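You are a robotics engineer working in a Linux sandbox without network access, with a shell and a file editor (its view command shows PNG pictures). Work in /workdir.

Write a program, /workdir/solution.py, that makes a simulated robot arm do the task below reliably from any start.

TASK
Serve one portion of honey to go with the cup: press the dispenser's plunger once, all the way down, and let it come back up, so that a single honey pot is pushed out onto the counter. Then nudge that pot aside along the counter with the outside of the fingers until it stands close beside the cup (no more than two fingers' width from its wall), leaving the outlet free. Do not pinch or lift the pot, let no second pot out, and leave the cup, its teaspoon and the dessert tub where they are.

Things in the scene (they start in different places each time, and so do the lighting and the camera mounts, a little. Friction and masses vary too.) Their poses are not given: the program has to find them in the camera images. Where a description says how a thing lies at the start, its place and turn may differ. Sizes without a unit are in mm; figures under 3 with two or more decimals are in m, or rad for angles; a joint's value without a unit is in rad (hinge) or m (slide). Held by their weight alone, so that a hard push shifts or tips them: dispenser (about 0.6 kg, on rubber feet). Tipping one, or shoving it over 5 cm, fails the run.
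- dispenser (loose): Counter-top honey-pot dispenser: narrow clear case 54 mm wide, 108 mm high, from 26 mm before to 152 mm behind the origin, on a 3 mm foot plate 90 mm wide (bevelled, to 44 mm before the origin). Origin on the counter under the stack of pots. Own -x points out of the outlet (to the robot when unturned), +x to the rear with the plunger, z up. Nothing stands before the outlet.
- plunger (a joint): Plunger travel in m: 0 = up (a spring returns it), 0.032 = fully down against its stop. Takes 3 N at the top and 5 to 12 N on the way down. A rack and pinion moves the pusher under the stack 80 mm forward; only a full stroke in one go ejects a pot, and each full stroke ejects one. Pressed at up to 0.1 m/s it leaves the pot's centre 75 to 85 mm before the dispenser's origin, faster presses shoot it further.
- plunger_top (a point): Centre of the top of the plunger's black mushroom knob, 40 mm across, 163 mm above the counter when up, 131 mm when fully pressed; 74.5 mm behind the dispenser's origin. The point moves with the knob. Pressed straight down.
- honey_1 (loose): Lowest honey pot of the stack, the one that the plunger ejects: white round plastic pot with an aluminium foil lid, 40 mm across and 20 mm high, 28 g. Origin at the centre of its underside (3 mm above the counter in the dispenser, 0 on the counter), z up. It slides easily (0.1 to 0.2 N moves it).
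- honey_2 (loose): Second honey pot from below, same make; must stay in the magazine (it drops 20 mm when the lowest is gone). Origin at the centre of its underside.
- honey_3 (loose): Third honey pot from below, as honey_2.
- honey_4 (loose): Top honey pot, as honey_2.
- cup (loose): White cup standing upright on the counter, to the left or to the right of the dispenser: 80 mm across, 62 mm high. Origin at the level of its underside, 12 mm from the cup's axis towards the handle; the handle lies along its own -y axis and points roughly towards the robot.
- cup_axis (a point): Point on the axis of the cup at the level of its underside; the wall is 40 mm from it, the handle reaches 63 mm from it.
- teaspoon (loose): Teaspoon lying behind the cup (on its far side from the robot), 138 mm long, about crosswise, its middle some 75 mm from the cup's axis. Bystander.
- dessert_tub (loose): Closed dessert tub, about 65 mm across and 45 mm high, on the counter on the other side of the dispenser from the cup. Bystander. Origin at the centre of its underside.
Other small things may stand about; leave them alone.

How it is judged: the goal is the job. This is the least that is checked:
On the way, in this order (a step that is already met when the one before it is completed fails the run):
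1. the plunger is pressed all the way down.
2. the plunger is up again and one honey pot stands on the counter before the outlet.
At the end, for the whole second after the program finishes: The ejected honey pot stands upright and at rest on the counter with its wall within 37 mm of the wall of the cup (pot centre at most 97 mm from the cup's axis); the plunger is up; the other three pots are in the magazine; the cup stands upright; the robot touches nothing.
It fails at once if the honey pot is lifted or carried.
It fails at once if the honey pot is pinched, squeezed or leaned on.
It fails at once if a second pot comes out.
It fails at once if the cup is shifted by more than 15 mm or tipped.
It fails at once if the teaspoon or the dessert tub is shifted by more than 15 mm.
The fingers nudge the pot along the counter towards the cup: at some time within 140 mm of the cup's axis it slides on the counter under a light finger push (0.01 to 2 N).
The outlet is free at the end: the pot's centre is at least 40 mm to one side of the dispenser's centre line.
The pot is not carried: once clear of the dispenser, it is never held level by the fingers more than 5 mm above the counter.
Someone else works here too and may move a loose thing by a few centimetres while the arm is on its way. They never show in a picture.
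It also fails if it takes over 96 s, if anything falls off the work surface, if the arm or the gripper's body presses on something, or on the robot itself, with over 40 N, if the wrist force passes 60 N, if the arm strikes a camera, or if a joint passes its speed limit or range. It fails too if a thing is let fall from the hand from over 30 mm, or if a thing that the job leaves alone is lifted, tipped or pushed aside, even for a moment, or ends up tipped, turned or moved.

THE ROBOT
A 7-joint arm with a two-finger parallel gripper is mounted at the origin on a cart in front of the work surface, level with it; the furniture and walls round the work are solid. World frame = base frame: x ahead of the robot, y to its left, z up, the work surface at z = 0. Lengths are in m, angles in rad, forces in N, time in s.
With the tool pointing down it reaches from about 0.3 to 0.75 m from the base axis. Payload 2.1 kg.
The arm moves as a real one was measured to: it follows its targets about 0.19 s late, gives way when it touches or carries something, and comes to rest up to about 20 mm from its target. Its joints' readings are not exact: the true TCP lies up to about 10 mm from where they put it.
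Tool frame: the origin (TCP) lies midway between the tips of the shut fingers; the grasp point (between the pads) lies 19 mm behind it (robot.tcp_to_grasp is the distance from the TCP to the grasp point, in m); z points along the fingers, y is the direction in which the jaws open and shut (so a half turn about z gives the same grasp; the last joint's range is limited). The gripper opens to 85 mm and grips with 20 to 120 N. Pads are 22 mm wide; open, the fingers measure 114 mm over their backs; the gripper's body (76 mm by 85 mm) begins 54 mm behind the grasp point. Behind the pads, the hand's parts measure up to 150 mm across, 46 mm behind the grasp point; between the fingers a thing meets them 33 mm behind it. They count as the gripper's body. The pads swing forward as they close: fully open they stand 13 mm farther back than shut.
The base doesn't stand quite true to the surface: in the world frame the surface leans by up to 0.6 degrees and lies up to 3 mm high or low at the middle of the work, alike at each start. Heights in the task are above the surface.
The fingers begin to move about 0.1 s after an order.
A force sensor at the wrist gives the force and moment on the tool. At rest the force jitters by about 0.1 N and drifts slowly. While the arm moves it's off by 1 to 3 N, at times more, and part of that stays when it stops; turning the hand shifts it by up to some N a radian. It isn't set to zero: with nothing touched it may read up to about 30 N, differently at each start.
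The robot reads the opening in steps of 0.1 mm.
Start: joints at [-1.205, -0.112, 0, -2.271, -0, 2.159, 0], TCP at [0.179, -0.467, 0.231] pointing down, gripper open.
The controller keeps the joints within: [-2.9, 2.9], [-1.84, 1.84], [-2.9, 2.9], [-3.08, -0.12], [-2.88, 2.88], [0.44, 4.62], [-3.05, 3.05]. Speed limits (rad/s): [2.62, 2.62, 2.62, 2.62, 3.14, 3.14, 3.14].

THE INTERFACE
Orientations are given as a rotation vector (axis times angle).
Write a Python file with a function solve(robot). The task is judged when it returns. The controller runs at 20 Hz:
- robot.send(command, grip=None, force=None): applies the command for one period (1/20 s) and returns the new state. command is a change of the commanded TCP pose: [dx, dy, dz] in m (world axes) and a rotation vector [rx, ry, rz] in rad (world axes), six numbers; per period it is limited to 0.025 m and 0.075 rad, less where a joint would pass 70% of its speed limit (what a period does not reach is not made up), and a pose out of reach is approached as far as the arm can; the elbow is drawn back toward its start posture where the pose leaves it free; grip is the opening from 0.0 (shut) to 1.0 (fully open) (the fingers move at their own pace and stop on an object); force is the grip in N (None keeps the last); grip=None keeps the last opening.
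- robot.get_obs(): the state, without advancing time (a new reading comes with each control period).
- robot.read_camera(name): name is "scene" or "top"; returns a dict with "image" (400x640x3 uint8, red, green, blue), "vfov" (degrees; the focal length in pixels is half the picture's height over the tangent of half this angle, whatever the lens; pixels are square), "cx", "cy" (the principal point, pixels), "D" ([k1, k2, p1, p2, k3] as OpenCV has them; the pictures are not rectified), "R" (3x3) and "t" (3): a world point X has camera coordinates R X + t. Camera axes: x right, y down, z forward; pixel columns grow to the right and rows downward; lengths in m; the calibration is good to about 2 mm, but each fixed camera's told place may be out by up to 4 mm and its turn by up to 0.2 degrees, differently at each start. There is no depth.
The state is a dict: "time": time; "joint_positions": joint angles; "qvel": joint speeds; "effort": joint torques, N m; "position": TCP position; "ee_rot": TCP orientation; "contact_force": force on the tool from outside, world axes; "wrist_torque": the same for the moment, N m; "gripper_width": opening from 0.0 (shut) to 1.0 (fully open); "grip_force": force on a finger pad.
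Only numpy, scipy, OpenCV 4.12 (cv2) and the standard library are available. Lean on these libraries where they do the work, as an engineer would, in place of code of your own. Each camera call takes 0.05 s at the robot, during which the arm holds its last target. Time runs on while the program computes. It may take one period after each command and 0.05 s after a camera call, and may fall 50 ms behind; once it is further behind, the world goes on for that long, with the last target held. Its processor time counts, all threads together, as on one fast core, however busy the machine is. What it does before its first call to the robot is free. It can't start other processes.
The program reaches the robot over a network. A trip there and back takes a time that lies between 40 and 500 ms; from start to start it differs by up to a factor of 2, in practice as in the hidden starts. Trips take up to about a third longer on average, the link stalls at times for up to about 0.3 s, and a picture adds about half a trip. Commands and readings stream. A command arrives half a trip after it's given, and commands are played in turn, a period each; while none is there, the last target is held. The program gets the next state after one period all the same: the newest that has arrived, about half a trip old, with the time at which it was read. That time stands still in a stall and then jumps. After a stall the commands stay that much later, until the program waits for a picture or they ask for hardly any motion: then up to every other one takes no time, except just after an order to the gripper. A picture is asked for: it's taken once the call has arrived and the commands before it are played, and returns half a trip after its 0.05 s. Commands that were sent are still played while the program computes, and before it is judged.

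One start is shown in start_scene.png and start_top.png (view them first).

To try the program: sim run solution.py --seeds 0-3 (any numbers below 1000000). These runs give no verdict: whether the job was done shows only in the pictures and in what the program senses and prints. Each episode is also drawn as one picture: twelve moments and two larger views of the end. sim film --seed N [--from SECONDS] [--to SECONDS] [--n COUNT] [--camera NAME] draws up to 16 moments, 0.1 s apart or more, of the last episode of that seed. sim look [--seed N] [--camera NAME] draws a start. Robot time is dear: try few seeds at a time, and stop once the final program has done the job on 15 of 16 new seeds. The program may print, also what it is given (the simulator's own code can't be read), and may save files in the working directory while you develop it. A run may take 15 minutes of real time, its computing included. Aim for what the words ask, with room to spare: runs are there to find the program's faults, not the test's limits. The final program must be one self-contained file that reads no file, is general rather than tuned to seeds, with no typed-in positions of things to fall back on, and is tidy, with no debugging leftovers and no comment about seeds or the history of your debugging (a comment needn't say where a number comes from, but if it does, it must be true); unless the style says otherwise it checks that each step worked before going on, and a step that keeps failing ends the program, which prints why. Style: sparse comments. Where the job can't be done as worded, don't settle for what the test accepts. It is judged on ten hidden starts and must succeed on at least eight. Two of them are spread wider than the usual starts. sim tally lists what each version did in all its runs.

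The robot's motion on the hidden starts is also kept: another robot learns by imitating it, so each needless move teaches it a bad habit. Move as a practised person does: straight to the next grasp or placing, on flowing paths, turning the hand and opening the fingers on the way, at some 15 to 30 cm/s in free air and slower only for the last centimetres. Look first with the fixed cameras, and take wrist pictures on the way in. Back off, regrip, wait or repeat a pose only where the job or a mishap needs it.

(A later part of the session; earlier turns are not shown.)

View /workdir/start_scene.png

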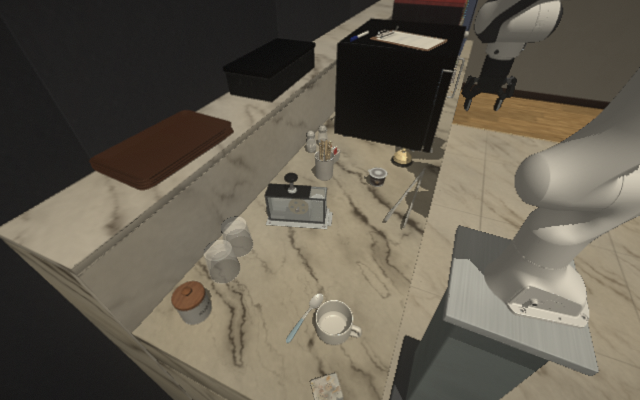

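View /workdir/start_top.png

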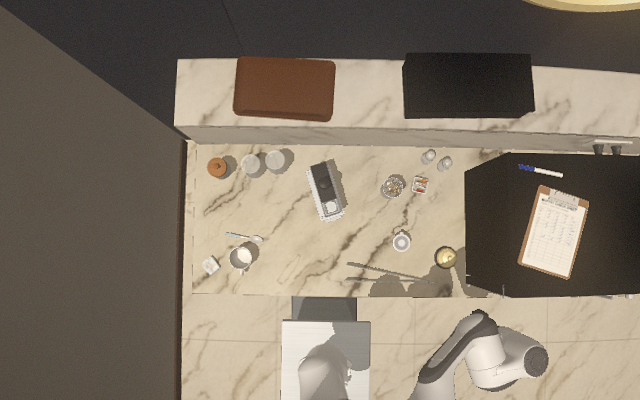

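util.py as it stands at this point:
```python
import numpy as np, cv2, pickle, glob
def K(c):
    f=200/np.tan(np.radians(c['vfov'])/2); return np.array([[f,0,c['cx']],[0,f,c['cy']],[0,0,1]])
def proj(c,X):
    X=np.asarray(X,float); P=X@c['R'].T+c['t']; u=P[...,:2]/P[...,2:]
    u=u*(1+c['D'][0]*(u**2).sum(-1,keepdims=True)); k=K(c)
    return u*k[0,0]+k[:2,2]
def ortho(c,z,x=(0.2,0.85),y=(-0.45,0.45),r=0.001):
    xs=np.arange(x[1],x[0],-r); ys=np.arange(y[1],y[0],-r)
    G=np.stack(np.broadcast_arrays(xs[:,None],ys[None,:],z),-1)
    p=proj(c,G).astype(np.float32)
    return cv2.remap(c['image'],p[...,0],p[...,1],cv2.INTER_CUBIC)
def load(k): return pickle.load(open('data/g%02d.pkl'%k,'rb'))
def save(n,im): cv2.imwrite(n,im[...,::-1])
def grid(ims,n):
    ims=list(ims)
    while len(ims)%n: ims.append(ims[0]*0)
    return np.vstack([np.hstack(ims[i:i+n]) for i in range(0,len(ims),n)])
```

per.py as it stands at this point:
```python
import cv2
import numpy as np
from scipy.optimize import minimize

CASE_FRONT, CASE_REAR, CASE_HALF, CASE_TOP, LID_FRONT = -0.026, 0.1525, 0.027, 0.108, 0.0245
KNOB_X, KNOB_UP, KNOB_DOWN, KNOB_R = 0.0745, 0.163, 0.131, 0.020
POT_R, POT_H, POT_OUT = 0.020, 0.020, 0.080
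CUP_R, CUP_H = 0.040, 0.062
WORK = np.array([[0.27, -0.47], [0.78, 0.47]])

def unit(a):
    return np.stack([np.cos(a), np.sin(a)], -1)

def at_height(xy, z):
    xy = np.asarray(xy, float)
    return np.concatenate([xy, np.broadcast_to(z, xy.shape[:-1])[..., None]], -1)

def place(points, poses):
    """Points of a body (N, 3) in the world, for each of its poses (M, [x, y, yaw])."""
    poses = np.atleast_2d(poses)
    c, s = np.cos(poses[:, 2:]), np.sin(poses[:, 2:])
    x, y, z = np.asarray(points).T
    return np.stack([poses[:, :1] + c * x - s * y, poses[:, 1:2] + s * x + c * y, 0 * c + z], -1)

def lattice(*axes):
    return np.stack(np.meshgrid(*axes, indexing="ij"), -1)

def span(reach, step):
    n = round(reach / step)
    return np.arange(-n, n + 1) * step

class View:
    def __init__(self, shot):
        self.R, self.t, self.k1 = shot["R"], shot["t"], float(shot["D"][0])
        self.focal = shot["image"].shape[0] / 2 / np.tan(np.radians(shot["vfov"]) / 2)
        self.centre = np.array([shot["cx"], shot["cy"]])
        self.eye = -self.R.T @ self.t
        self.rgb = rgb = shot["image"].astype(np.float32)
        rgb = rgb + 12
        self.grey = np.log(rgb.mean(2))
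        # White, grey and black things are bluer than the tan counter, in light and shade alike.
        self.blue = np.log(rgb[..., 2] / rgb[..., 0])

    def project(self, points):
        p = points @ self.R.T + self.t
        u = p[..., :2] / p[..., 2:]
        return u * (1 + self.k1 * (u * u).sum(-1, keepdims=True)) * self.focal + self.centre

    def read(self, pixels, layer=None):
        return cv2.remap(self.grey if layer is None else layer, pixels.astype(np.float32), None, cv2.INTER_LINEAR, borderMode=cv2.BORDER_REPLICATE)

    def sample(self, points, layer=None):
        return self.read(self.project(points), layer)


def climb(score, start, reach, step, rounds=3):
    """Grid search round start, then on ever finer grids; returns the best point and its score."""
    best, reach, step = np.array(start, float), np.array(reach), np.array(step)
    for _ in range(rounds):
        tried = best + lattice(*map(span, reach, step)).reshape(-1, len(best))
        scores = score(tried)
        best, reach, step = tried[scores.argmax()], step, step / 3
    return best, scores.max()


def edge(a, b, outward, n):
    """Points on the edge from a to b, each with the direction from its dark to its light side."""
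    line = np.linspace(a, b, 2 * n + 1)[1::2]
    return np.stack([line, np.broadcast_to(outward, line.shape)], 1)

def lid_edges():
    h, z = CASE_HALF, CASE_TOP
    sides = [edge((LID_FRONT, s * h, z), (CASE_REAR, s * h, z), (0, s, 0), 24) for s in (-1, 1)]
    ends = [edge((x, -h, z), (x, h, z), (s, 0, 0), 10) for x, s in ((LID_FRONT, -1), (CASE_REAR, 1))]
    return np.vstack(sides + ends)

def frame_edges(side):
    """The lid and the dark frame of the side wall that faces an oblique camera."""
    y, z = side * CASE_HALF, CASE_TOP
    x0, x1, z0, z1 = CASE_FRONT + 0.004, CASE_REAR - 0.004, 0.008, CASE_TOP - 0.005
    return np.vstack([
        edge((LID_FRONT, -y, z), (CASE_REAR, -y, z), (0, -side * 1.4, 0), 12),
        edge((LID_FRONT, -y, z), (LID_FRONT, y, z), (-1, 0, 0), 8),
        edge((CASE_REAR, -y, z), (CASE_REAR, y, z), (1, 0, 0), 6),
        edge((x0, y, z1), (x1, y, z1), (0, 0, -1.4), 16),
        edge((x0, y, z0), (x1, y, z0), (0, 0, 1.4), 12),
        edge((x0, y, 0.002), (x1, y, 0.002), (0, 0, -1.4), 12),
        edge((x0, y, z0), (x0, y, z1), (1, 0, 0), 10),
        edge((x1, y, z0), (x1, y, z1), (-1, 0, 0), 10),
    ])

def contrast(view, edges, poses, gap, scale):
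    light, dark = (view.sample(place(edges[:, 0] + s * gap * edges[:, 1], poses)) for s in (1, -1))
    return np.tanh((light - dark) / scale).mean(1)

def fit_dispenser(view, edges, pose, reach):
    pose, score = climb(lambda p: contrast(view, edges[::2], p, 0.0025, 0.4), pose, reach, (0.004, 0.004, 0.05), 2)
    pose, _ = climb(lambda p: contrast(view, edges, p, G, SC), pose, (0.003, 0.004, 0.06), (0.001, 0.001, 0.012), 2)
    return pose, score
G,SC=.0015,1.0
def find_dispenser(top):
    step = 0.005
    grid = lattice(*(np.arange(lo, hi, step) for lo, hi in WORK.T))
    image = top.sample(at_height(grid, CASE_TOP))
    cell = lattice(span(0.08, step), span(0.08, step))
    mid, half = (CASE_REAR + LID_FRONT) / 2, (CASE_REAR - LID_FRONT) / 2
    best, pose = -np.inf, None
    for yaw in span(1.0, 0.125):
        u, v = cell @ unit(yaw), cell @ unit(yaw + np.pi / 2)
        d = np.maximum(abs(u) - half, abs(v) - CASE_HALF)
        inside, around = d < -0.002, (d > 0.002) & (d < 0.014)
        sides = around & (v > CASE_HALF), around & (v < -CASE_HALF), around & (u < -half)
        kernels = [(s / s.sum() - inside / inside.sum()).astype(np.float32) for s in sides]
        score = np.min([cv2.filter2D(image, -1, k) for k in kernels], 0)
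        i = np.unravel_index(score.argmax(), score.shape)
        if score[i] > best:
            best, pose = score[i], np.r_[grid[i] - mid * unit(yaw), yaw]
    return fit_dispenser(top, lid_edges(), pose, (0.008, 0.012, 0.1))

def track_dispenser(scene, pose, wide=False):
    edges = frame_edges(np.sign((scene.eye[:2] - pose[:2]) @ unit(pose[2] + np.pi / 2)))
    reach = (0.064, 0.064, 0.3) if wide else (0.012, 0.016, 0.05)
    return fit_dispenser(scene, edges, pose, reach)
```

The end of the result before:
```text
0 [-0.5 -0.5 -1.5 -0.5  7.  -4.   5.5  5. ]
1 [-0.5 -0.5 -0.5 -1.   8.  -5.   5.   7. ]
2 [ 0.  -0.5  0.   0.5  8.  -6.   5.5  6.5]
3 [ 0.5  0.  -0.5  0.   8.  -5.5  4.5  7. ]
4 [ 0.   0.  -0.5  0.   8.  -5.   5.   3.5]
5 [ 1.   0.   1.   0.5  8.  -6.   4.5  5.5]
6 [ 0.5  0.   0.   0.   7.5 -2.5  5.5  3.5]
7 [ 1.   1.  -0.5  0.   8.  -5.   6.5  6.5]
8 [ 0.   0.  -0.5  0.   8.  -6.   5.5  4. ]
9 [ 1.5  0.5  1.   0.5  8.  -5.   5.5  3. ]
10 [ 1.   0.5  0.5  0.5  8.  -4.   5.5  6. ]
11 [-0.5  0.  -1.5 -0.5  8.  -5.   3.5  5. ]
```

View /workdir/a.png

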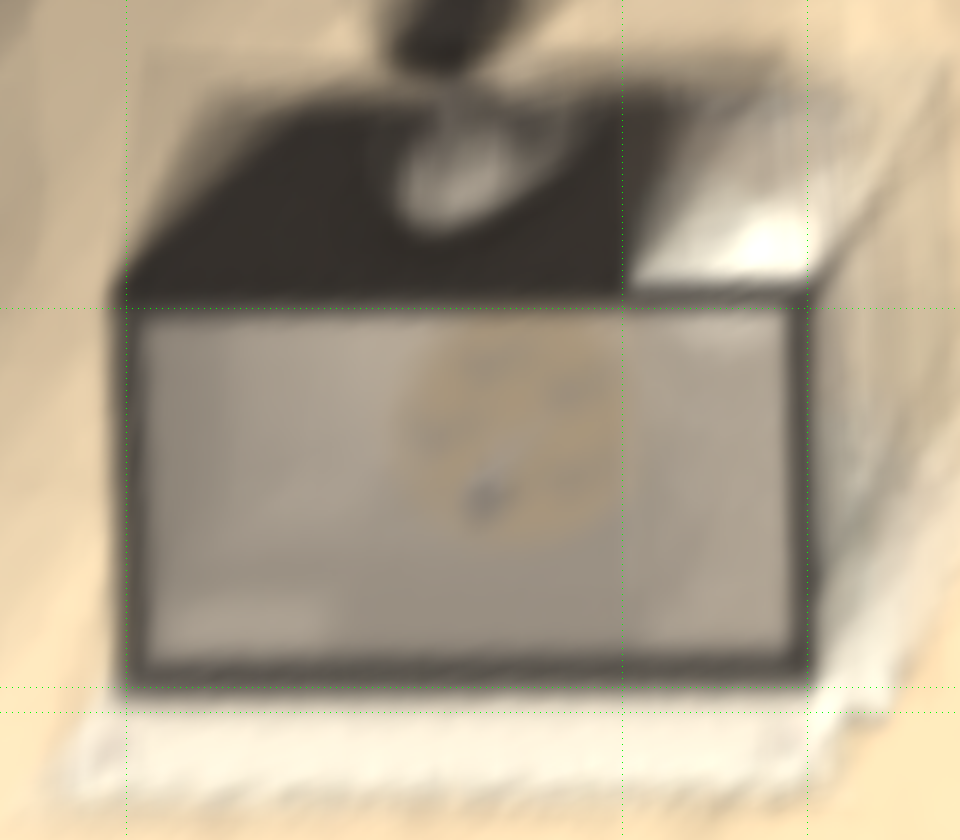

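```bash
cd /workdir; cat > solution.py <<'E'
"""Press the honey dispenser once, then nudge the pot to the cup with the back of the shut fingers.

Positions are kept as the scene camera sees them, with heights measured from the counter.
"""
import cv2
import numpy as np
from scipy.interpolate import BSpline
from scipy.ndimage import distance_transform_edt, map_coordinates
from scipy.spatial.transform import Rotation

DT = 0.05
WORK = np.array([[0.26, -0.47], [0.78, 0.47]])

CASE_FRONT, CASE_REAR, CASE_HALF, CASE_TOP, LID_FRONT = -0.026, 0.1525, 0.027, 0.108, 0.0245
FOOT_FRONT, FOOT_HALF, RAMP_FRONT = -0.032, 0.045, -0.044
KNOB_X, KNOB_UP, KNOB_DOWN = 0.0745, 0.163, 0.131
POT_R, POT_BASE_R, POT_H, POT_OUT = 0.020, 0.017, 0.020, 0.080
CUP_R, CUP_H, RIM_R = 0.040, 0.062, 0.0388
TIP_HALF = (0.011, 0.0075)
HAND_OUTLINE = np.array([(0.038 * i, 0.040 * j) for i in (-1, 1) for j in (-1, -0.5, 0, 0.5, 1)]
                        + [(0.018 * i, 0.064 * j) for i in (-1, 1) for j in (-1, 1)])

SERVED_AT, SERVED_MAX, OUTLET_FREE = 0.078, 0.092, 0.045
PUSH_Z, LOOK_Z, HOVER_Z = 0.009, 0.12, KNOB_UP + 0.03
PUSH_REACH, RUN_UP = POT_R + TIP_HALF[1], 0.025
STEER_AHEAD = 0.012
FREE_SPEED, PUSH_SPEED, PRESS_SPEED, TOUCH_SPEED, ACCEL = 0.28, 0.11, 0.06, 0.045, 0.6
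STOP_FORCE, MAX_FORCE = 16.0, 32.0


class Failure(Exception):
    pass


# ---------------------------------------------------------------- geometry

def unit(angle):
    return np.stack([np.cos(angle), np.sin(angle)], -1)


def norm(v):
    return np.linalg.norm(v, axis=-1)


def at_height(xy, z):
    xy = np.asarray(xy, float)
    return np.concatenate([xy, np.broadcast_to(z, xy.shape[:-1])[..., None]], -1)


def place(points, poses):
    """A body's points in the world, for each of its poses (x, y, yaw)."""
    poses = np.atleast_2d(poses)
    c, s = np.cos(poses[:, 2:]), np.sin(poses[:, 2:])
    x, y, z = np.asarray(points).T
    return np.stack([poses[:, :1] + c * x - s * y, poses[:, 1:2] + s * x + c * y, 0 * c + z], -1)


def to_local(xy, pose):
    return (xy - pose[:2]) @ unit(pose[2] + np.array([0, np.pi / 2])).T


def on_axis(pose, x):
    return pose[:2] + x * unit(pose[2])


def lattice(*axes):
    return np.stack(np.meshgrid(*axes, indexing="ij"), -1)


def span(reach, step):
    n = round(reach / step)
    return np.arange(-n, n + 1) * step


def work_grid(step):
    return lattice(*(np.arange(lo, hi, step) for lo, hi in WORK.T))


def box_distance(local, front, rear, half):
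    d = np.abs(local - [(front + rear) / 2, 0]) - [(rear - front) / 2, half]
    return norm(np.maximum(d, 0)) + np.minimum(d.max(-1), 0)


def foot_distance(xy, dispenser):
    local = to_local(xy, dispenser)
    return np.minimum(box_distance(local, FOOT_FRONT, CASE_REAR, FOOT_HALF),
                      box_distance(local, RAMP_FRONT, CASE_REAR, CASE_HALF))


def arc_length(points):
    return np.r_[0, np.cumsum(norm(np.diff(points, axis=0)))]


def resample(values, at, known):
    return np.stack([np.interp(at, known, column) for column in values.T], -1)


def curve(*controls):
    """A smooth path from the first point to the last that rounds the corners between."""
    degree = min(2, len(controls) - 1)
    knots = np.r_[[0] * degree, np.linspace(0, 1, len(controls) - degree + 1), [1] * degree]
    return BSpline(knots, np.array(controls), degree)(np.linspace(0, 1, 120))


def climb(score, start, reach, step, rounds=3):
    """Grid search round start, then on ever finer grids. Returns the best point and its score."""
    best, step = np.array(start, float), np.broadcast_to(step, len(start))
    reach = np.broadcast_to(reach, len(start))
    for _ in range(rounds):
        tried = best + lattice(*map(span, reach, step)).reshape(-1, len(best))
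        scores = score(tried)
        best, reach, step = tried[scores.argmax()], step, step / 3
    return best, scores.max()


# ---------------------------------------------------------------- pictures

class View:
    def __init__(self, shot):
        self.R, self.t, self.k1 = shot["R"], shot["t"], shot["D"][0]
        self.focal = shot["image"].shape[0] / 2 / np.tan(np.radians(shot["vfov"]) / 2)
        self.centre = np.array([shot["cx"], shot["cy"]])
        self.eye = -self.R.T @ self.t
        red, green, blue = cv2.split(shot["image"].astype(np.float32) + 12)
        self.grey = np.log((red + green + blue) / 3)
        # White, grey and black things are bluer than the tan counter, in light and shade alike.
        self.blue = np.log(2 * blue / (red + green))

    def project(self, points):
        p = points @ self.R.T + self.t
        u, v = p[..., 0] / p[..., 2], p[..., 1] / p[..., 2]
        scale = self.focal * (1 + self.k1 * (u * u + v * v))
        return np.stack([u * scale, v * scale], -1) + self.centre

    def sample(self, layer, points):
        return read(layer, self.project(points))

    def outline(self, points, count=48):
        """Pixels round the silhouette of a convex body, and their outward normals."""
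        hull = cv2.convexHull(self.project(points).astype(np.float32))[:, 0]
        hull = np.vstack([hull, hull[:1]])
        along = arc_length(hull)
        pixels = resample(hull, np.linspace(0, along[-1], count, endpoint=False), along)
        tangent = np.roll(pixels, -1, 0) - np.roll(pixels, 1, 0)
        return pixels, tangent[:, ::-1] * [1, -1] / norm(tangent)[:, None]

    def cover(self, points):
        mask = np.zeros_like(self.grey)
        cv2.fillConvexPoly(mask, cv2.convexHull(self.project(points).round().astype(np.int32)), 1)
        return cv2.dilate(mask, np.ones((3, 3)))


def read(layer, pixels):
    return cv2.remap(layer, pixels.astype(np.float32), None, cv2.INTER_LINEAR, borderMode=cv2.BORDER_REPLICATE)


def step_across(layer, pixels, normals):
    return read(layer, pixels - 0.9 * normals) - read(layer, pixels + 0.9 * normals)


def round_body(xy, base_radius, top_radius, height):
    ring = unit(np.arange(24) * np.pi / 12)
    return np.vstack([at_height(xy + base_radius * ring, 0.0), at_height(xy + top_radius * ring, height)])


def silhouette_score(view, body, shifts, hidden=None):
    """How well the body, shifted along the counter, stands out from it all round."""
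    pixels, normals = view.outline(body)
    middle = body.mean(0)
    pixels = pixels + (view.project(middle + at_height(shifts, 0.0)) - view.project(middle))[:, None]
    contrast = np.tanh(step_across(view.blue, pixels, normals) / 0.08)
    seen = np.ones_like(contrast) if hidden is None else 1 - read(hidden, pixels)
    return (contrast * seen).sum(1) / np.maximum(seen.sum(1), 0.5 * len(normals))


def edge(a, b, outward, count):
    """Points on the edge from a to b, each with the direction from its dark to its light side."""
    line = np.linspace(a, b, 2 * count + 1)[1::2]
    return np.stack([line, np.broadcast_to(outward, line.shape)], 1)


def lid_edges():
    h, z = CASE_HALF, CASE_TOP
    sides = [edge((LID_FRONT, s * h, z), (CASE_REAR, s * h, z), (0, s, 0), 24) for s in (-1, 1)]
    ends = [edge((x, -h, z), (x, h, z), (s, 0, 0), 10) for x, s in ((LID_FRONT, -1), (CASE_REAR, 1))]
    return np.vstack(sides + ends)


def frame_edges(side):
    """The lid, and the dark frame of the side wall that faces an oblique camera."""
    y, z = side * CASE_HALF, CASE_TOP
    front, rear, sill, low, high = -0.0168, 0.1435, 0.007, 0.016, 0.103
    return np.vstack([
        edge((LID_FRONT, -y, z), (CASE_REAR, -y, z), (0, -1.4 * side, 0), 12),
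        edge((LID_FRONT, -y, z), (LID_FRONT, y, z), (-1, 0, 0), 8),
        edge((CASE_REAR, -y, z), (CASE_REAR, y, z), (1, 0, 0), 6),
        edge((front, y, high), (rear, y, high), (0, 0, -1.4), 16),
        edge((front, y, low), (rear, y, low), (0, 0, 1.4), 12),
        edge((front, y, sill), (rear, y, sill), (0, 0, -1.4), 12),
        edge((front, y, low), (front, y, high), (1, 0, 0), 10),
        edge((rear, y, low), (rear, y, high), (-1, 0, 0), 10),
    ])


def fit_dispenser(view, edges, pose, reach):
    def contrast(edges, poses, gap, scale):
        light, dark = (view.sample(view.grey, place(edges[:, 0] + s * edges[:, 1], poses)) for s in (gap, -gap))
        return np.tanh((light - dark) / scale).mean(1)

    pose, score = climb(lambda p: contrast(edges[::2], p, 0.0025, 0.4), pose, reach, (0.004, 0.004, 0.05), 2)
    pose, _ = climb(lambda p: contrast(edges, p, 0.0015, 1.0), pose, (0.002, 0.003, 0.036), (0.001, 0.001, 0.012), 2)
    return pose, score


def find_dispenser(top):
    """The dispenser's pose from its dark lid in the top picture, or None."""
    step = 0.005
    grid = work_grid(step)
    image = top.sample(top.grey, at_height(grid, CASE_TOP))
    cell = lattice(span(0.08, step), span(0.08, step))
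    middle, half = (CASE_REAR + LID_FRONT) / 2, (CASE_REAR - LID_FRONT) / 2
    best, pose = -np.inf, None
    for yaw in span(1.0, 0.125):
        u, v = cell @ unit(yaw), cell @ unit(yaw + np.pi / 2)
        d = np.maximum(abs(u) - half, abs(v) - CASE_HALF)
        inside, around = d < -0.002, (d > 0.002) & (d < 0.014)
        sides = around & (v > CASE_HALF), around & (v < -CASE_HALF), around & (u < -half)
        score = np.min([cv2.filter2D(image, -1, s / s.sum() - inside / inside.sum()) for s in sides], 0)
        i = np.unravel_index(score.argmax(), score.shape)
        if score[i] > best:
            best, pose = score[i], np.r_[grid[i] - middle * unit(yaw), yaw]
    pose, score = fit_dispenser(top, lid_edges(), pose, (0.008, 0.012, 0.1))
    return pose if score > 0.3 else None


def track_dispenser(scene, pose):
    """The dispenser's pose in the scene picture, within some centimetres of pose, or None."""
    edges = frame_edges(np.sign(to_local(scene.eye[:2], pose)[1]))
    found, score = fit_dispenser(scene, edges, pose, (0.012, 0.012, 0.05))
    if score < 0.55:
        found, score = fit_dispenser(scene, edges, pose, (0.064, 0.064, 0.3))
    return found if score > 0.35 else None


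def plunger_is_up(scene, dispenser):
    patch = lattice(span(0.008, 0.004), span(0.008, 0.004))
    knob = np.median(scene.sample(scene.grey, at_height(on_axis(dispenser, KNOB_X) + patch, KNOB_UP - 0.004)))
    counter = np.median(scene.sample(scene.grey, at_height(work_grid(0.02), 0.0)))
    return knob < counter - 0.4


def fit_cup(view, guess, reach):
    """The cup's axis from its thin light rim and its silhouette."""
    ring = unit(np.arange(32) * np.pi / 16)
    body = round_body(guess, CUP_R - 0.003, CUP_R, CUP_H)

    def score(centres):
        rim, inner, outer = (view.sample(view.grey, at_height(centres[:, None] + (RIM_R + r) * ring, CUP_H))
                             for r in (0, -0.0045, 0.0045))
        ridge = (2 * np.tanh((rim - inner) / 0.12) + np.tanh((rim - outer) / 0.12)).mean(1) / 3
        return (ridge + silhouette_score(view, body, centres - guess)) / 2

    return climb(score, guess, reach, 0.003, 2)


def find_cup(top, scene, shift):
    """The thing most like the cup in both pictures, or None. shift leads from top to scene positions."""
    step = 0.0025
    grid = work_grid(step)
    radius = norm(lattice(span(0.05, step), span(0.05, step)))
    rim, inner = (np.exp(-((radius - r) / 0.002) ** 2) for r in (RIM_R, RIM_R - 0.005))
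    votes = 0
    for view, offset in ((top, shift), (scene, 0)):
        image = view.sample(view.grey, at_height(grid - offset, CUP_H))
        ridge = np.tanh((image - cv2.GaussianBlur(image, (0, 0), 0.004 / step)) / 0.06)
        votes += cv2.dilate(cv2.filter2D(ridge, -1, rim / rim.sum() - inner / inner.sum()), np.ones((3, 3)))
    found = []
    for _ in range(7):
        guess = grid[np.unravel_index(votes.argmax(), votes.shape)]
        votes[norm(grid - guess) < 0.03] = 0
        above, top_score = fit_cup(top, guess - shift, 0.006)
        cup, scene_score = fit_cup(scene, above + shift, 0.006)
        found.append((top_score + scene_score, cup))
    score, cup = max(found, key=lambda f: f[0])
    return cup if score > 0.6 else None


def track_cup(scene, cup):
    found, score = fit_cup(scene, cup, 0.06)
    if score < 0.3:
        return cup
    return fit_cup(scene, found, 0.003)[0]


def find_pot(scene, guesses, reach, cup, dispenser):
    """The pot's centre near one of the guesses, or None."""
    hidden = scene.cover(round_body(cup, CUP_R, CUP_R, CUP_H))

    def fit(guess, reach):
        body = round_body(guess, POT_BASE_R, POT_R, POT_H)

        def score(centres):
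            free = (foot_distance(centres, dispenser) > 0) & (norm(centres - cup) > CUP_R + POT_R - 0.008)
            return silhouette_score(scene, body, centres - guess, hidden) * free

        return climb(score, guess, reach, 0.003)

    pot, _ = max((fit(guess, reach) for guess in guesses), key=lambda f: f[1])
    pot, score = fit(pot, 0.003)
    return pot if score > 0.45 else None


def find_fingertips(scene, tip, rotation):
    """The shift across the line of sight from where the shut fingers should be to where they show, or None."""
    (half_x, half_y), length = TIP_HALF, 0.035
    box = tip + lattice([-half_x, half_x], [-half_y, half_y], [0, -length]).reshape(-1, 3) @ rotation.T
    pixels, normals = scene.outline(box, 64)
    low, high = scene.project(np.array([tip, tip - length * rotation[:, 2]]))
    bare = (pixels - low) @ (high - low) < 0.5 * norm(high - low) ** 2
    pixels, normals = pixels[bare], normals[bare]
    sight = tip - scene.eye
    across = np.linalg.svd(sight[None])[2][1:]

    def score(shifts):
        moved = pixels + (scene.project(tip + shifts @ across) - low)[:, None]
        bluer = np.tanh(step_across(scene.blue, moved, normals) / 0.1)
        darker = np.tanh(-step_across(scene.grey, moved, normals) / 0.5)
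        return (bluer + darker).mean(1) / 2

    shift, best = climb(score, (0, 0), 0.016, 0.002)
    return shift @ across if best > 0.3 else None


class Clutter:
    """Distance along the counter to the small things that stand about."""
    STEP = 0.003

    def __init__(self, top, scene, shift, dispenser, cup):
        grid = work_grid(self.STEP)
        masks = []
        for view, offset in ((top, shift), (scene, 0)):
            blue = view.sample(view.blue, at_height(grid - offset, 0.004))
            level = np.clip(128 + 300 * (blue - np.median(blue)), 0, 255).astype(np.uint8)
            masks.append(np.uint8(level > cv2.medianBlur(level, 41) + 10))
        taken = masks[0] & cv2.dilate(masks[1], np.ones((5, 5)))
        _, labels, stats, _ = cv2.connectedComponentsWithStats(taken)
        taken = (taken > 0) & (stats[labels, cv2.CC_STAT_AREA] >= 6)
        taken &= (foot_distance(grid, dispenser) > 0.012) & (norm(grid - cup) > CUP_R + 0.008)
        self.field = distance_transform_edt(~taken) * self.STEP

    def distance(self, xy):
        return map_coordinates(self.field, np.moveaxis((xy - WORK[0]) / self.STEP, -1, 0), order=1, mode="nearest")


# ---------------------------------------------------------------- planning

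def plan_push(pot, cup, dispenser, clutter):
    """The fingertips' track (x, y, yaw), from the start of the run-up, and the pot's own track."""
    bearing = np.arctan2(*(pot - cup)[::-1])
    around, knee, bow = lattice(span(1.2, 0.15), [0.3, 0.5, 0.7], span(0.5, 0.0625)).reshape(-1, 3).T
    goal = cup + SERVED_AT * unit(bearing + around)
    chord = goal - pot
    corner = pot + knee[:, None] * chord + bow[:, None] * chord[:, ::-1] * [-1, 1]
    t = np.linspace(0, 1, 20)[:, None]
    first, second = (corner - pot)[:, None], (goal - corner)[:, None]
    track = pot + (2 * t - t * t) * first + t * t * second
    length = norm(np.diff(track, axis=1)).sum(1)

    # A pushed disc trails like a cart, so the finger faces a little further along the bend.
    ahead = np.minimum(t + (STEER_AHEAD / length)[:, None, None], 1)
    facing = (1 - ahead) * first + ahead * second
    facing /= norm(facing)[..., None]
    tips = track - PUSH_REACH * facing
    tips = np.concatenate([tips[:, :1] - RUN_UP * facing[:, :1], tips], 1)
    facing = np.concatenate([facing[:, :1], facing], 1)
    heading = np.unwrap(np.arctan2(facing[..., 1], facing[..., 0]))
    hand = (tips[:, :, None] + HAND_OUTLINE[:, 1:] * facing[:, :, None]
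            + HAND_OUTLINE[:, :1] * (facing[..., ::-1] * [-1, 1])[:, :, None])

    hand_gap = box_distance(to_local(hand, dispenser), CASE_FRONT, CASE_REAR, CASE_HALF).min(-1)
    gaps_and_wishes = [
        (hand_gap, 0.014),
        (foot_distance(track[:, 1:], dispenser) - POT_R, 0.014),
        (foot_distance(tips, dispenser) - 0.012, 0.012),
        (clutter.distance(track[:, 1:]) - POT_R, 0.022),
        (clutter.distance(tips) - 0.012, 0.02),
        (norm(track[:, 2:] - cup) - CUP_R - POT_R, 0.016),
        (norm(tips - cup) - CUP_R - 0.035, 0.012),
        (np.abs(to_local(track[:, -1:], dispenser)[..., 1]) - OUTLET_FREE, 0.02),
        (track[..., 0] - WORK[0, 0] - POT_R, 0.02),
    ]
    crowding = sum(np.maximum(1 - gap / wish, 0).max(1) ** 2 for gap, wish in gaps_and_wishes)
    turn = np.abs(heading[:, -1] - heading[:, 0])
    bend = (np.abs(np.diff(heading[:, 1:])) / norm(np.diff(track, axis=1))).max(1)
    glancing = 1 + (facing[:, -1] * unit(bearing + around)).sum(-1)
    best = np.argmin(crowding + length + 0.06 * turn + 0.004 * bend + 0.15 * glancing)
    if hand_gap[best].min() < 0.003:
        raise Failure("there is no room for the hand beside the dispenser")
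    yaw = heading[best] + np.pi / 2
    yaw -= np.pi * np.round(yaw.mean() / np.pi)
    return np.c_[tips[best], yaw], track[best]


# ---------------------------------------------------------------- the arm

LINKS = [(0, 0.333, 0), (0, 0, -1), (0, 0.316, 1), (0.0825, 0, 1), (-0.0825, 0.384, -1), (0, 0, 1), (0.088, 0, 1)]
FLANGE, TOOL = 0.107, 0.2808
JOINT_STIFFNESS = np.diag([40.0, 30, 50, 25, 35, 25, 10])
FLANGE_STIFFNESS = np.diag([400.0, 400, 400, 15, 15, 15])
JOINT_FRICTION = np.array([0.48, 0.8, 0.5, 0.92, 0.7, 0.76, 0.45])


def kinematics(q):
    """TCP position and rotation, and the Jacobians of the TCP and of the flange."""
    rotation, point, axes, origins = np.eye(3), np.zeros(3), [], []
    for (a, d, twist), angle in zip(LINKS, q):
        c, s, flat = np.cos(angle), np.sin(angle), 1 - abs(twist)
        point = point + a * rotation[:, 0]
        rotation = rotation @ np.array([[c, -s, 0], [s * flat, c * flat, -twist], [s * twist, c * twist, flat]])
        point = point + d * rotation[:, 2]
        axes.append(rotation[:, 2])
        origins.append(point)
    axes = np.array(axes)
    jacobians = (np.hstack([np.cross(axes, point + reach * axes[-1] - origins), axes]).T for reach in (TOOL, FLANGE))
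    return point + TOOL * axes[-1], rotation, *jacobians


def pointing_down(yaw):
    return Rotation.from_euler("xz", [np.pi, yaw])


class Arm:
    """Moves the shut, downward fingertips along paths of (x, y, z, yaw), making up for joint friction."""

    def __init__(self, robot):
        self.robot = robot
        self.state = robot.get_obs()
        x_axis = self.rotation[:, 0]
        self.pose = np.r_[self.state["position"], np.arctan2(x_axis[1], x_axis[0])]
        self.sent = self.pose[:3], pointing_down(self.pose[3])
        self.joints = self.home = self.state["joint_positions"]
        self.sliding = np.zeros(7)
        self.misread = np.zeros(3)
        self.trim = np.zeros(3)

    @property
    def tip(self):
        return self.state["position"] + self.misread

    @property
    def rotation(self):
        return Rotation.from_rotvec(self.state["ee_rot"]).as_matrix()

    def friction_lead(self, position, rotation):
        """How far the target must lead for the controller's springs to match the joints' friction."""
        now, turned, jacobian, flange = kinematics(self.joints)
        error = np.r_[position - now, (rotation * Rotation.from_matrix(turned).inv()).as_rotvec()]
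        drawn_home = 0.02 * (self.home - self.joints)
        change = drawn_home + np.linalg.pinv(jacobian) @ (error - jacobian @ drawn_home)
        self.joints = self.joints + change
        self.sliding = np.clip(self.sliding + np.clip(change / 0.003, -0.5, 0.5), -1, 1)
        stiffness = JOINT_STIFFNESS + flange.T @ FLANGE_STIFFNESS @ flange
        return jacobian @ np.linalg.solve(stiffness, JOINT_FRICTION * self.sliding)

    def step(self, pose):
        self.pose = np.array(pose)
        position, rotation = self.pose[:3] - self.misread + self.trim, pointing_down(self.pose[3])
        lead = self.friction_lead(position, rotation)
        position, rotation = position + lead[:3], Rotation.from_rotvec(lead[3:]) * rotation
        command = np.r_[position - self.sent[0], (rotation * self.sent[1].inv()).as_rotvec()]
        command /= max(1, norm(command[:3]) / 0.024, norm(command[3:]) / 0.07)
        self.sent = self.sent[0] + command[:3], Rotation.from_rotvec(command[3:]) * self.sent[1]
        self.state = self.robot.send(command, grip=0.0)

    def follow(self, path, speed, watch=None, final_speed=0.0):
        """Runs the path within the speed limits of its points. Stops and returns True once watch() does."""
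        known = arc_length(path * [1, 1, 1, 0.2])
        if known[-1] < 1e-4:
            return False
        along = np.linspace(0, known[-1], 200)
        limit = np.interp(along, known, np.broadcast_to(speed, len(path)))
        limit[[0, -1]] = 0, final_speed
        speed = np.sqrt((limit ** 2 + 2 * ACCEL * np.abs(along[:, None] - along)).min(1))
        times = np.r_[0, np.cumsum(2 * np.diff(along) / (speed[1:] + speed[:-1]))]
        ticks = np.linspace(0, times[-1], int(np.ceil(times[-1] / DT)) + 1)[1:]
        for pose in resample(path, np.interp(ticks, times, along), known):
            self.step(pose)
            if watch and watch():
                return True
        return False

    def look(self):
        """Lets the lagging arm arrive, then takes a scene picture."""
        for _ in range(5):
            self.step(self.pose)
        scene = View(self.robot.read_camera("scene"))
        self.state = self.robot.get_obs()
        return scene

    def recentre(self, misread):
        """Takes a new estimate of the reading error, and goes on from where the fingertips really are."""
        held = self.pose[:3] - self.misread + self.trim
        self.misread = misread
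        self.pose[:3] = self.tip
        self.trim = held - self.state["position"]

    def keep_on(self, path):
        """Trims out the error across a path; the error along it is mostly lag."""
        points = path[:, :3]
        i = norm(points - self.tip).argmin()
        if 0 < i < len(points) - 1:
            tangent = points[i + 1] - points[i - 1]
            error = points[i] - self.tip
            error -= tangent * (error @ tangent) / (tangent @ tangent)
            self.trim += 0.7 * DT * np.clip(error, -0.006, 0.006)


# ---------------------------------------------------------------- the job

class Job:
    def __init__(self, robot):
        self.arm = Arm(robot)
        for _ in range(3):
            top, scene = View(robot.read_camera("top")), View(robot.read_camera("scene"))
            if self.survey(top, scene):
                return
        raise Failure("cannot find the dispenser and the cup")

    def survey(self, top, scene):
        from_above = find_dispenser(top)
        self.dispenser = None if from_above is None else track_dispenser(scene, from_above)
        if self.dispenser is None:
            return False
        self.shift = on_axis(self.dispenser, KNOB_X) - on_axis(from_above, KNOB_X)
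        self.cup = find_cup(top, scene, self.shift)
        if self.cup is None:
            return False
        self.clutter = Clutter(top, scene, self.shift, self.dispenser, self.cup)
        self.pot = on_axis(self.dispenser, -POT_OUT)
        return True

    def plan(self):
        return plan_push(self.pot, self.cup, self.dispenser, self.clutter)

    def hover(self, yaw):
        """Brings the fingertips over the knob, wherever the dispenser stands by then."""
        arm = self.arm
        for _ in range(4):
            goal = np.r_[on_axis(self.dispenser, KNOB_X), HOVER_Z, yaw]
            # Swinging sideways first keeps the hand clear of the furniture beside its start.
            via = arm.pose + (goal - arm.pose) * [0.35, 0.55, 0, 0.5]
            via[2] = max(arm.pose[2], HOVER_Z + 0.02)
            arm.follow(curve(arm.pose, via, goal), FREE_SPEED)
            scene = arm.look()
            found = track_dispenser(scene, self.dispenser)
            if found is None:
                continue
            self.dispenser, self.cup = found, track_cup(scene, self.cup)
            shift = find_fingertips(scene, arm.tip, arm.rotation)
            arm.recentre(arm.misread if shift is None else arm.misread + shift)
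            return
        raise Failure("lost sight of the dispenser")

    def press(self):
        """One stroke down to the stop. Returns whether the stop was felt at the right height."""
        arm = self.arm
        knob, yaw = on_axis(self.dispenser, KNOB_X), arm.pose[3]
        unloaded = arm.state["contact_force"][2]

        def force():
            return arm.state["contact_force"][2] - unloaded

        # The arm gives way, so its target has to go well below the stop.
        heights = arm.pose[2], KNOB_UP + 0.012, KNOB_DOWN - 0.018
        path = curve(arm.pose, *(np.r_[knob, z, yaw] for z in heights))
        arm.follow(path, np.where(path[:, 2] > KNOB_UP + 0.02, 0.12, PRESS_SPEED), lambda: force() > MAX_FORCE, 0.015)
        while force() < STOP_FORCE and arm.pose[2] > KNOB_DOWN - 0.06:
            arm.step(arm.pose - [0, 0, 0.015 * DT, 0])
        error = KNOB_DOWN - arm.state["position"][2]
        if force() < STOP_FORCE or abs(error) > 0.016:
            return False
        arm.pose[2] += error - arm.misread[2]
        arm.misread[2] = error
        return True

    def stand_by(self, over=()):
        """Goes above the start of the push and finds the fingertips, the cup and the pot from there."""
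        arm = self.arm
        x, y, yaw = self.plan()[0][0]
        path = curve(arm.pose, *over, (x, y, LOOK_Z, yaw))
        arm.follow(path, FREE_SPEED)
        scene = arm.look()
        shift = find_fingertips(scene, arm.tip, arm.rotation)
        misread = arm.misread
        if shift is not None:
            sight = arm.tip - scene.eye
            misread = misread + shift - sight * shift[2] / sight[2]
        arm.recentre(misread)
        self.cup = track_cup(scene, self.cup)
        return scene

    def dispense(self):
        arm = self.arm
        for _ in range(2):
            self.hover(self.plan()[0][0, 2])
            felt_stop = self.press()
            self.pot = on_axis(self.dispenser, -POT_OUT)
            lift = [np.r_[arm.pose[:2], z, arm.pose[3]] for z in (KNOB_UP + 0.005, KNOB_UP + 0.04)]
            scene = self.stand_by(lift + [np.r_[self.dispenser[:2], KNOB_UP + 0.03, arm.pose[3]]])
            found = track_dispenser(scene, self.dispenser)
            self.dispenser = self.dispenser if found is None else found
            pot = find_pot(scene, [self.pot], 0.06, self.cup, self.dispenser)
            if not plunger_is_up(scene, self.dispenser):
                raise Failure("the plunger has not come back up")
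            if pot is not None:
                self.pot = pot
                return
            if felt_stop:
                raise Failure("no pot shows after a full stroke, and another might let a second one out")
        raise Failure("the plunger would not go all the way down")

    def nudge(self):
        """Drops behind the pot, pushes it to the cup and lifts away. Returns the pot's planned track."""
        arm = self.arm
        tips, track = self.plan()
        level = np.insert(tips, 2, PUSH_Z, 1)
        start, touch = level[0], level[1]
        drop = curve(arm.pose, start + [0, 0, 0.05, 0], start + [0, 0, 0.015, 0], start, (start + touch) / 2)
        along = arc_length(level[:, :2])
        steps = np.linspace(RUN_UP / 2, along[-1], 150)[1:]
        push = resample(level, steps, along)
        speed = np.r_[np.interp(drop[:, 2], [0.015, 0.06], [TOUCH_SPEED, 0.2]),
                      np.interp(np.minimum(steps - RUN_UP - 0.005, along[-1] - steps), [0, 0.03], [TOUCH_SPEED, PUSH_SPEED])]
        end = push[-1]
        back = np.r_[0.02 * (push[-2, :2] - end[:2]) / norm(push[-2, :2] - end[:2]), 0, 0]
        unloaded = arm.state["contact_force"]

        def blocked():
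            arm.keep_on(push if arm.tip[2] < 0.03 else drop)
            return norm(arm.state["contact_force"] - unloaded) > 12

        arm.follow(np.vstack([drop, push]), speed, blocked)
        for _ in range(4):
            arm.step(arm.pose)
        end = arm.pose
        arm.follow(curve(end, end + back + [0, 0, 0.005, 0], end + back + [0, 0, LOOK_Z, 0]), 0.2)
        return track

    def served(self):
        aside = abs(to_local(self.pot, self.dispenser)[1])
        return norm(self.pot - self.cup) < SERVED_MAX and aside > OUTLET_FREE

    def serve(self):
        for attempt in range(4):
            if attempt:
                self.stand_by()
            track = self.nudge()
            scene = self.arm.look()
            self.cup = track_cup(scene, self.cup)
            pot = find_pot(scene, track[-1:], 0.024, self.cup, self.dispenser)
            if pot is None:
                pot = find_pot(scene, track[::3], 0.045, self.cup, self.dispenser)
            if pot is None:
                raise Failure("lost sight of the pot")
            self.pot = pot
            if self.served():
                return
        raise Failure("the pot keeps slipping off the fingers")


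def solve(robot):
    try:
        job = Job(robot)
        job.dispense()
        job.serve()
        print(f"Served: the pot stands {1000 * (norm(job.pot - job.cup) - CUP_R - POT_R):.0f} mm from the cup's wall.")
    except Failure as why:
        print(f"Stopped: {why}.")
E
cat > t7.py <<'E'
import sys,time
from util import load,save,grid,ortho,pickle,glob
import solution as S
from solution import *
np.set_printoptions(suppress=True,linewidth=220,precision=3)
src=open('solution.py').read().replace("    score, cup = max(found, key=lambda f: f[0])","    print('   cups',[(round(float(a),2),b) for a,b in sorted(found,key=lambda f:-f[0])[:3]])\n    score, cup = max(found, key=lambda f: f[0])").replace("    return pose, score\n","    print('   disp',pose,score)\n    return pose, score\n").replace("    if hand_gap[best]","    print('   gaps',np.array([g[best].min()*1000 for g,w in gaps_and_wishes]).round(),turn[best].round(2),bend[best].round(1),glancing[best].round(2))\n    if hand_gap[best]")
exec(src)
ims=[]
for k in range(12):
    d=load(k); t=time.time(); top=View(d['top']); sc=View(d['scene'])
    j=Job.__new__(Job); ok=j.survey(top,sc); t1=time.time(); tips,track=j.plan(); t2=time.time()
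    print(k,ok,j.shift,plunger_is_up(sc,j.dispenser),find_pot(sc,[j.pot],.06,j.cup,j.dispenser),round(t1-t,3),round(t2-t1,3),track_cup(sc,j.cup+[.03,-.03])-j.cup,fit_cup(sc,j.cup,.003)[1])
    im=ortho(d['top'],0,r=.0014).copy(); px=lambda p:np.stack([(.45-p[...,1]+j.shift[1])/.0014,(.85-p[...,0]+j.shift[0])/.0014],-1).round().astype(np.int32)
    g=work_grid(.003)[j.clutter.field==0]; 
    for p in px(g): cv2.circle(im,p,1,(255,0,0),-1)
    cv2.polylines(im,[px(track)],False,(0,0,255),2); cv2.polylines(im,[px(tips[:,:2])],False,(0,160,0),1)
    cv2.circle(im,px(j.cup),29,(0,0,255)); cv2.circle(im,px(track[-1]),14,(0,0,255));cv2.circle(im,px(track[0]),14,(0,0,255))
    ims.append(im)
save('a.png',grid(ims,3))
E
python3 t7.py
```

View /workdir/a.png

```text
   disp [ 0.581 -0.013  0.12 ] 0.94788414
   disp [ 0.574 -0.006  0.128] 0.9266283
   cups [(1.14, array([0.471, 0.356])), (0.51, array([0.693, 0.393])), (0.47, array([ 0.728, -0.032]))]
   gaps [ 14.  14.  23.  75. 101.  18.  30. 249. 195.] 0.0 0.0 0.0
0 True [-0.007  0.008] True None 0.158 0.048 [0.001 0.   ] 0.56677294
   disp [ 0.587  0.058 -0.146] 0.95527214
   disp [ 0.59   0.056 -0.142] 0.84301835
   cups [(1.22, array([0.466, 0.324])), (0.54, array([0.698, 0.388])), (0.52, array([ 0.633, -0.224]))]
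   gaps [ 13.  17.  22.  32.  56.  18.  29. 146. 231.] 0.29 4.1 0.09
1 True [ 0.003 -0.001] True None 0.145 0.046 [-0.  0.] 0.6082156
   disp [ 0.56   0.004 -0.362] 0.9544253
   disp [ 0.552  0.004 -0.358] 0.72256356
   cups [(1.1, array([0.475, 0.196])), (0.59, array([0.693, 0.386])), (0.4, array([ 0.622, -0.231]))]
   gaps [  8.  17.  18.  19.  42.  18.  30.  40. 197.] 0.0 0.0 0.04
2 True [-0.008 -0.   ] True None 0.132 0.043 [-0.  0.] 0.5158531
   disp [ 0.482 -0.029 -0.279] 0.84801215
   disp [ 0.486 -0.028 -0.279] 0.814542
   cups [(1.12, array([ 0.412, -0.275])), (0.5, array([0.698, 0.388])), (0.41, array([0.717, 0.184]))]
   gaps [ 13.  14.  23.  20.  28.  18.  30. 143. 118.] 0.26 4.5 0.01
3 True [0.004 0.001] True None 0.135 0.044 [0. 0.] 0.55814266
   disp [0.49  0.057 0.199] 0.8569982
   disp [0.498 0.056 0.216] 0.9503017
   cups [(1.18, array([ 0.522, -0.249])), (0.43, array([ 0.644, -0.215])), (0.4, array([0.721, 0.188]))]
   gaps [ 14.  14.  22.  70.  37.  18.  30. 184. 140.] 0.0 0.0 0.02
4 True [0.007 0.001] True None 0.125 0.042 [0. 0.] 0.58982176
   disp [ 0.594  0.042 -0.166] 0.93977547
   disp [ 0.598  0.041 -0.158] 0.7233987
   cups [(1.1, array([ 0.433, -0.225])), (0.46, array([ 0.63 , -0.227])), (0.43, array([0.695, 0.387]))]
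   gaps [ 10.  17.  19.  19.  26.  18.  30. 166. 165.] 0.0 0.0 0.02
5 True [ 0.005 -0.001] True None 0.132 0.046 [ 0. -0.] 0.52307826
   disp [ 0.548 -0.074  0.17 ] 0.5361308
   disp [ 0.557 -0.073  0.174] 0.8734705
   cups [(1.11, array([0.41 , 0.313])), (0.43, array([ 0.707, -0.098])), (0.41, array([ 0.639, -0.221]))]
   gaps [ 16.  16.  24.  58.  89.  18.  30. 282. 143.] 0.0 0.0 -0.0
6 True [0.009 0.002] True None 0.133 0.042 [-0.  0.] 0.60404706
   disp [ 0.558 -0.086 -0.054] 0.778721
   disp [ 0.553 -0.083 -0.067] 0.763368
   cups [(1.08, array([0.468, 0.311])), (0.49, array([0.694, 0.272])), (0.48, array([0.711, 0.188]))]
   gaps [ 14.  17.  22.  37.  59.  18.  31. 264. 189.] 0.0 0.0 0.0
7 True [-0.005  0.002] True None 0.133 0.045 [ 0.001 -0.001] 0.5603905
   disp [0.48  0.049 0.078] 0.90418875
   disp [0.473 0.052 0.074] 0.9239408
   cups [(1.17, array([ 0.467, -0.187])), (0.52, array([ 0.627, -0.225])), (0.47, array([0.694, 0.389]))]
   gaps [ 14.  14.  24.  42.  49.  18.  30. 121. 113.] 0.23 1.5 0.0
8 True [-0.006  0.003] True None 0.133 0.043 [0. 0.] 0.57930934
   disp [0.476 0.129 0.537] 0.90514797
   disp [0.482 0.131 0.549] 0.8598535
   cups [(1.22, array([0.532, 0.337])), (0.49, array([0.703, 0.27 ])), (0.46, array([ 0.634, -0.229]))]
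   gaps [ 14.  15.  24. 102. 135.  18.  30.  83. 113.] 1.44 11.5 0.01
9 True [0.006 0.003] True None 0.135 0.041 [0. 0.] 0.632944
   disp [ 0.519 -0.071 -0.384] 0.8450897
   disp [ 0.517 -0.073 -0.384] 0.6509319
   cups [(1.01, array([ 0.462, -0.349])), (0.48, array([0.698, 0.388])), (0.35, array([ 0.637, -0.12 ]))]
   gaps [ 14.  14.  23.  55.  61.  18.  29. 183. 137.] 0.47 2.1 0.06
10 True [-0.001 -0.002] True None 0.132 0.043 [0. 0.] 0.42473423
   disp [ 0.524 -0.025  0.067] 0.9808971
   disp [ 0.528 -0.026  0.088] 0.92352587
   cups [(1.01, array([ 0.446, -0.347])), (0.54, array([0.693, 0.387])), (0.47, array([ 0.679, -0.059]))]
   gaps [ 13.  17.  21.  64.  82.  18.  30. 190. 166.] 0.0 0.0 0.0
11 True [0.003 0.001] True None 0.131 0.045 [-0.  0.] 0.39377725
```

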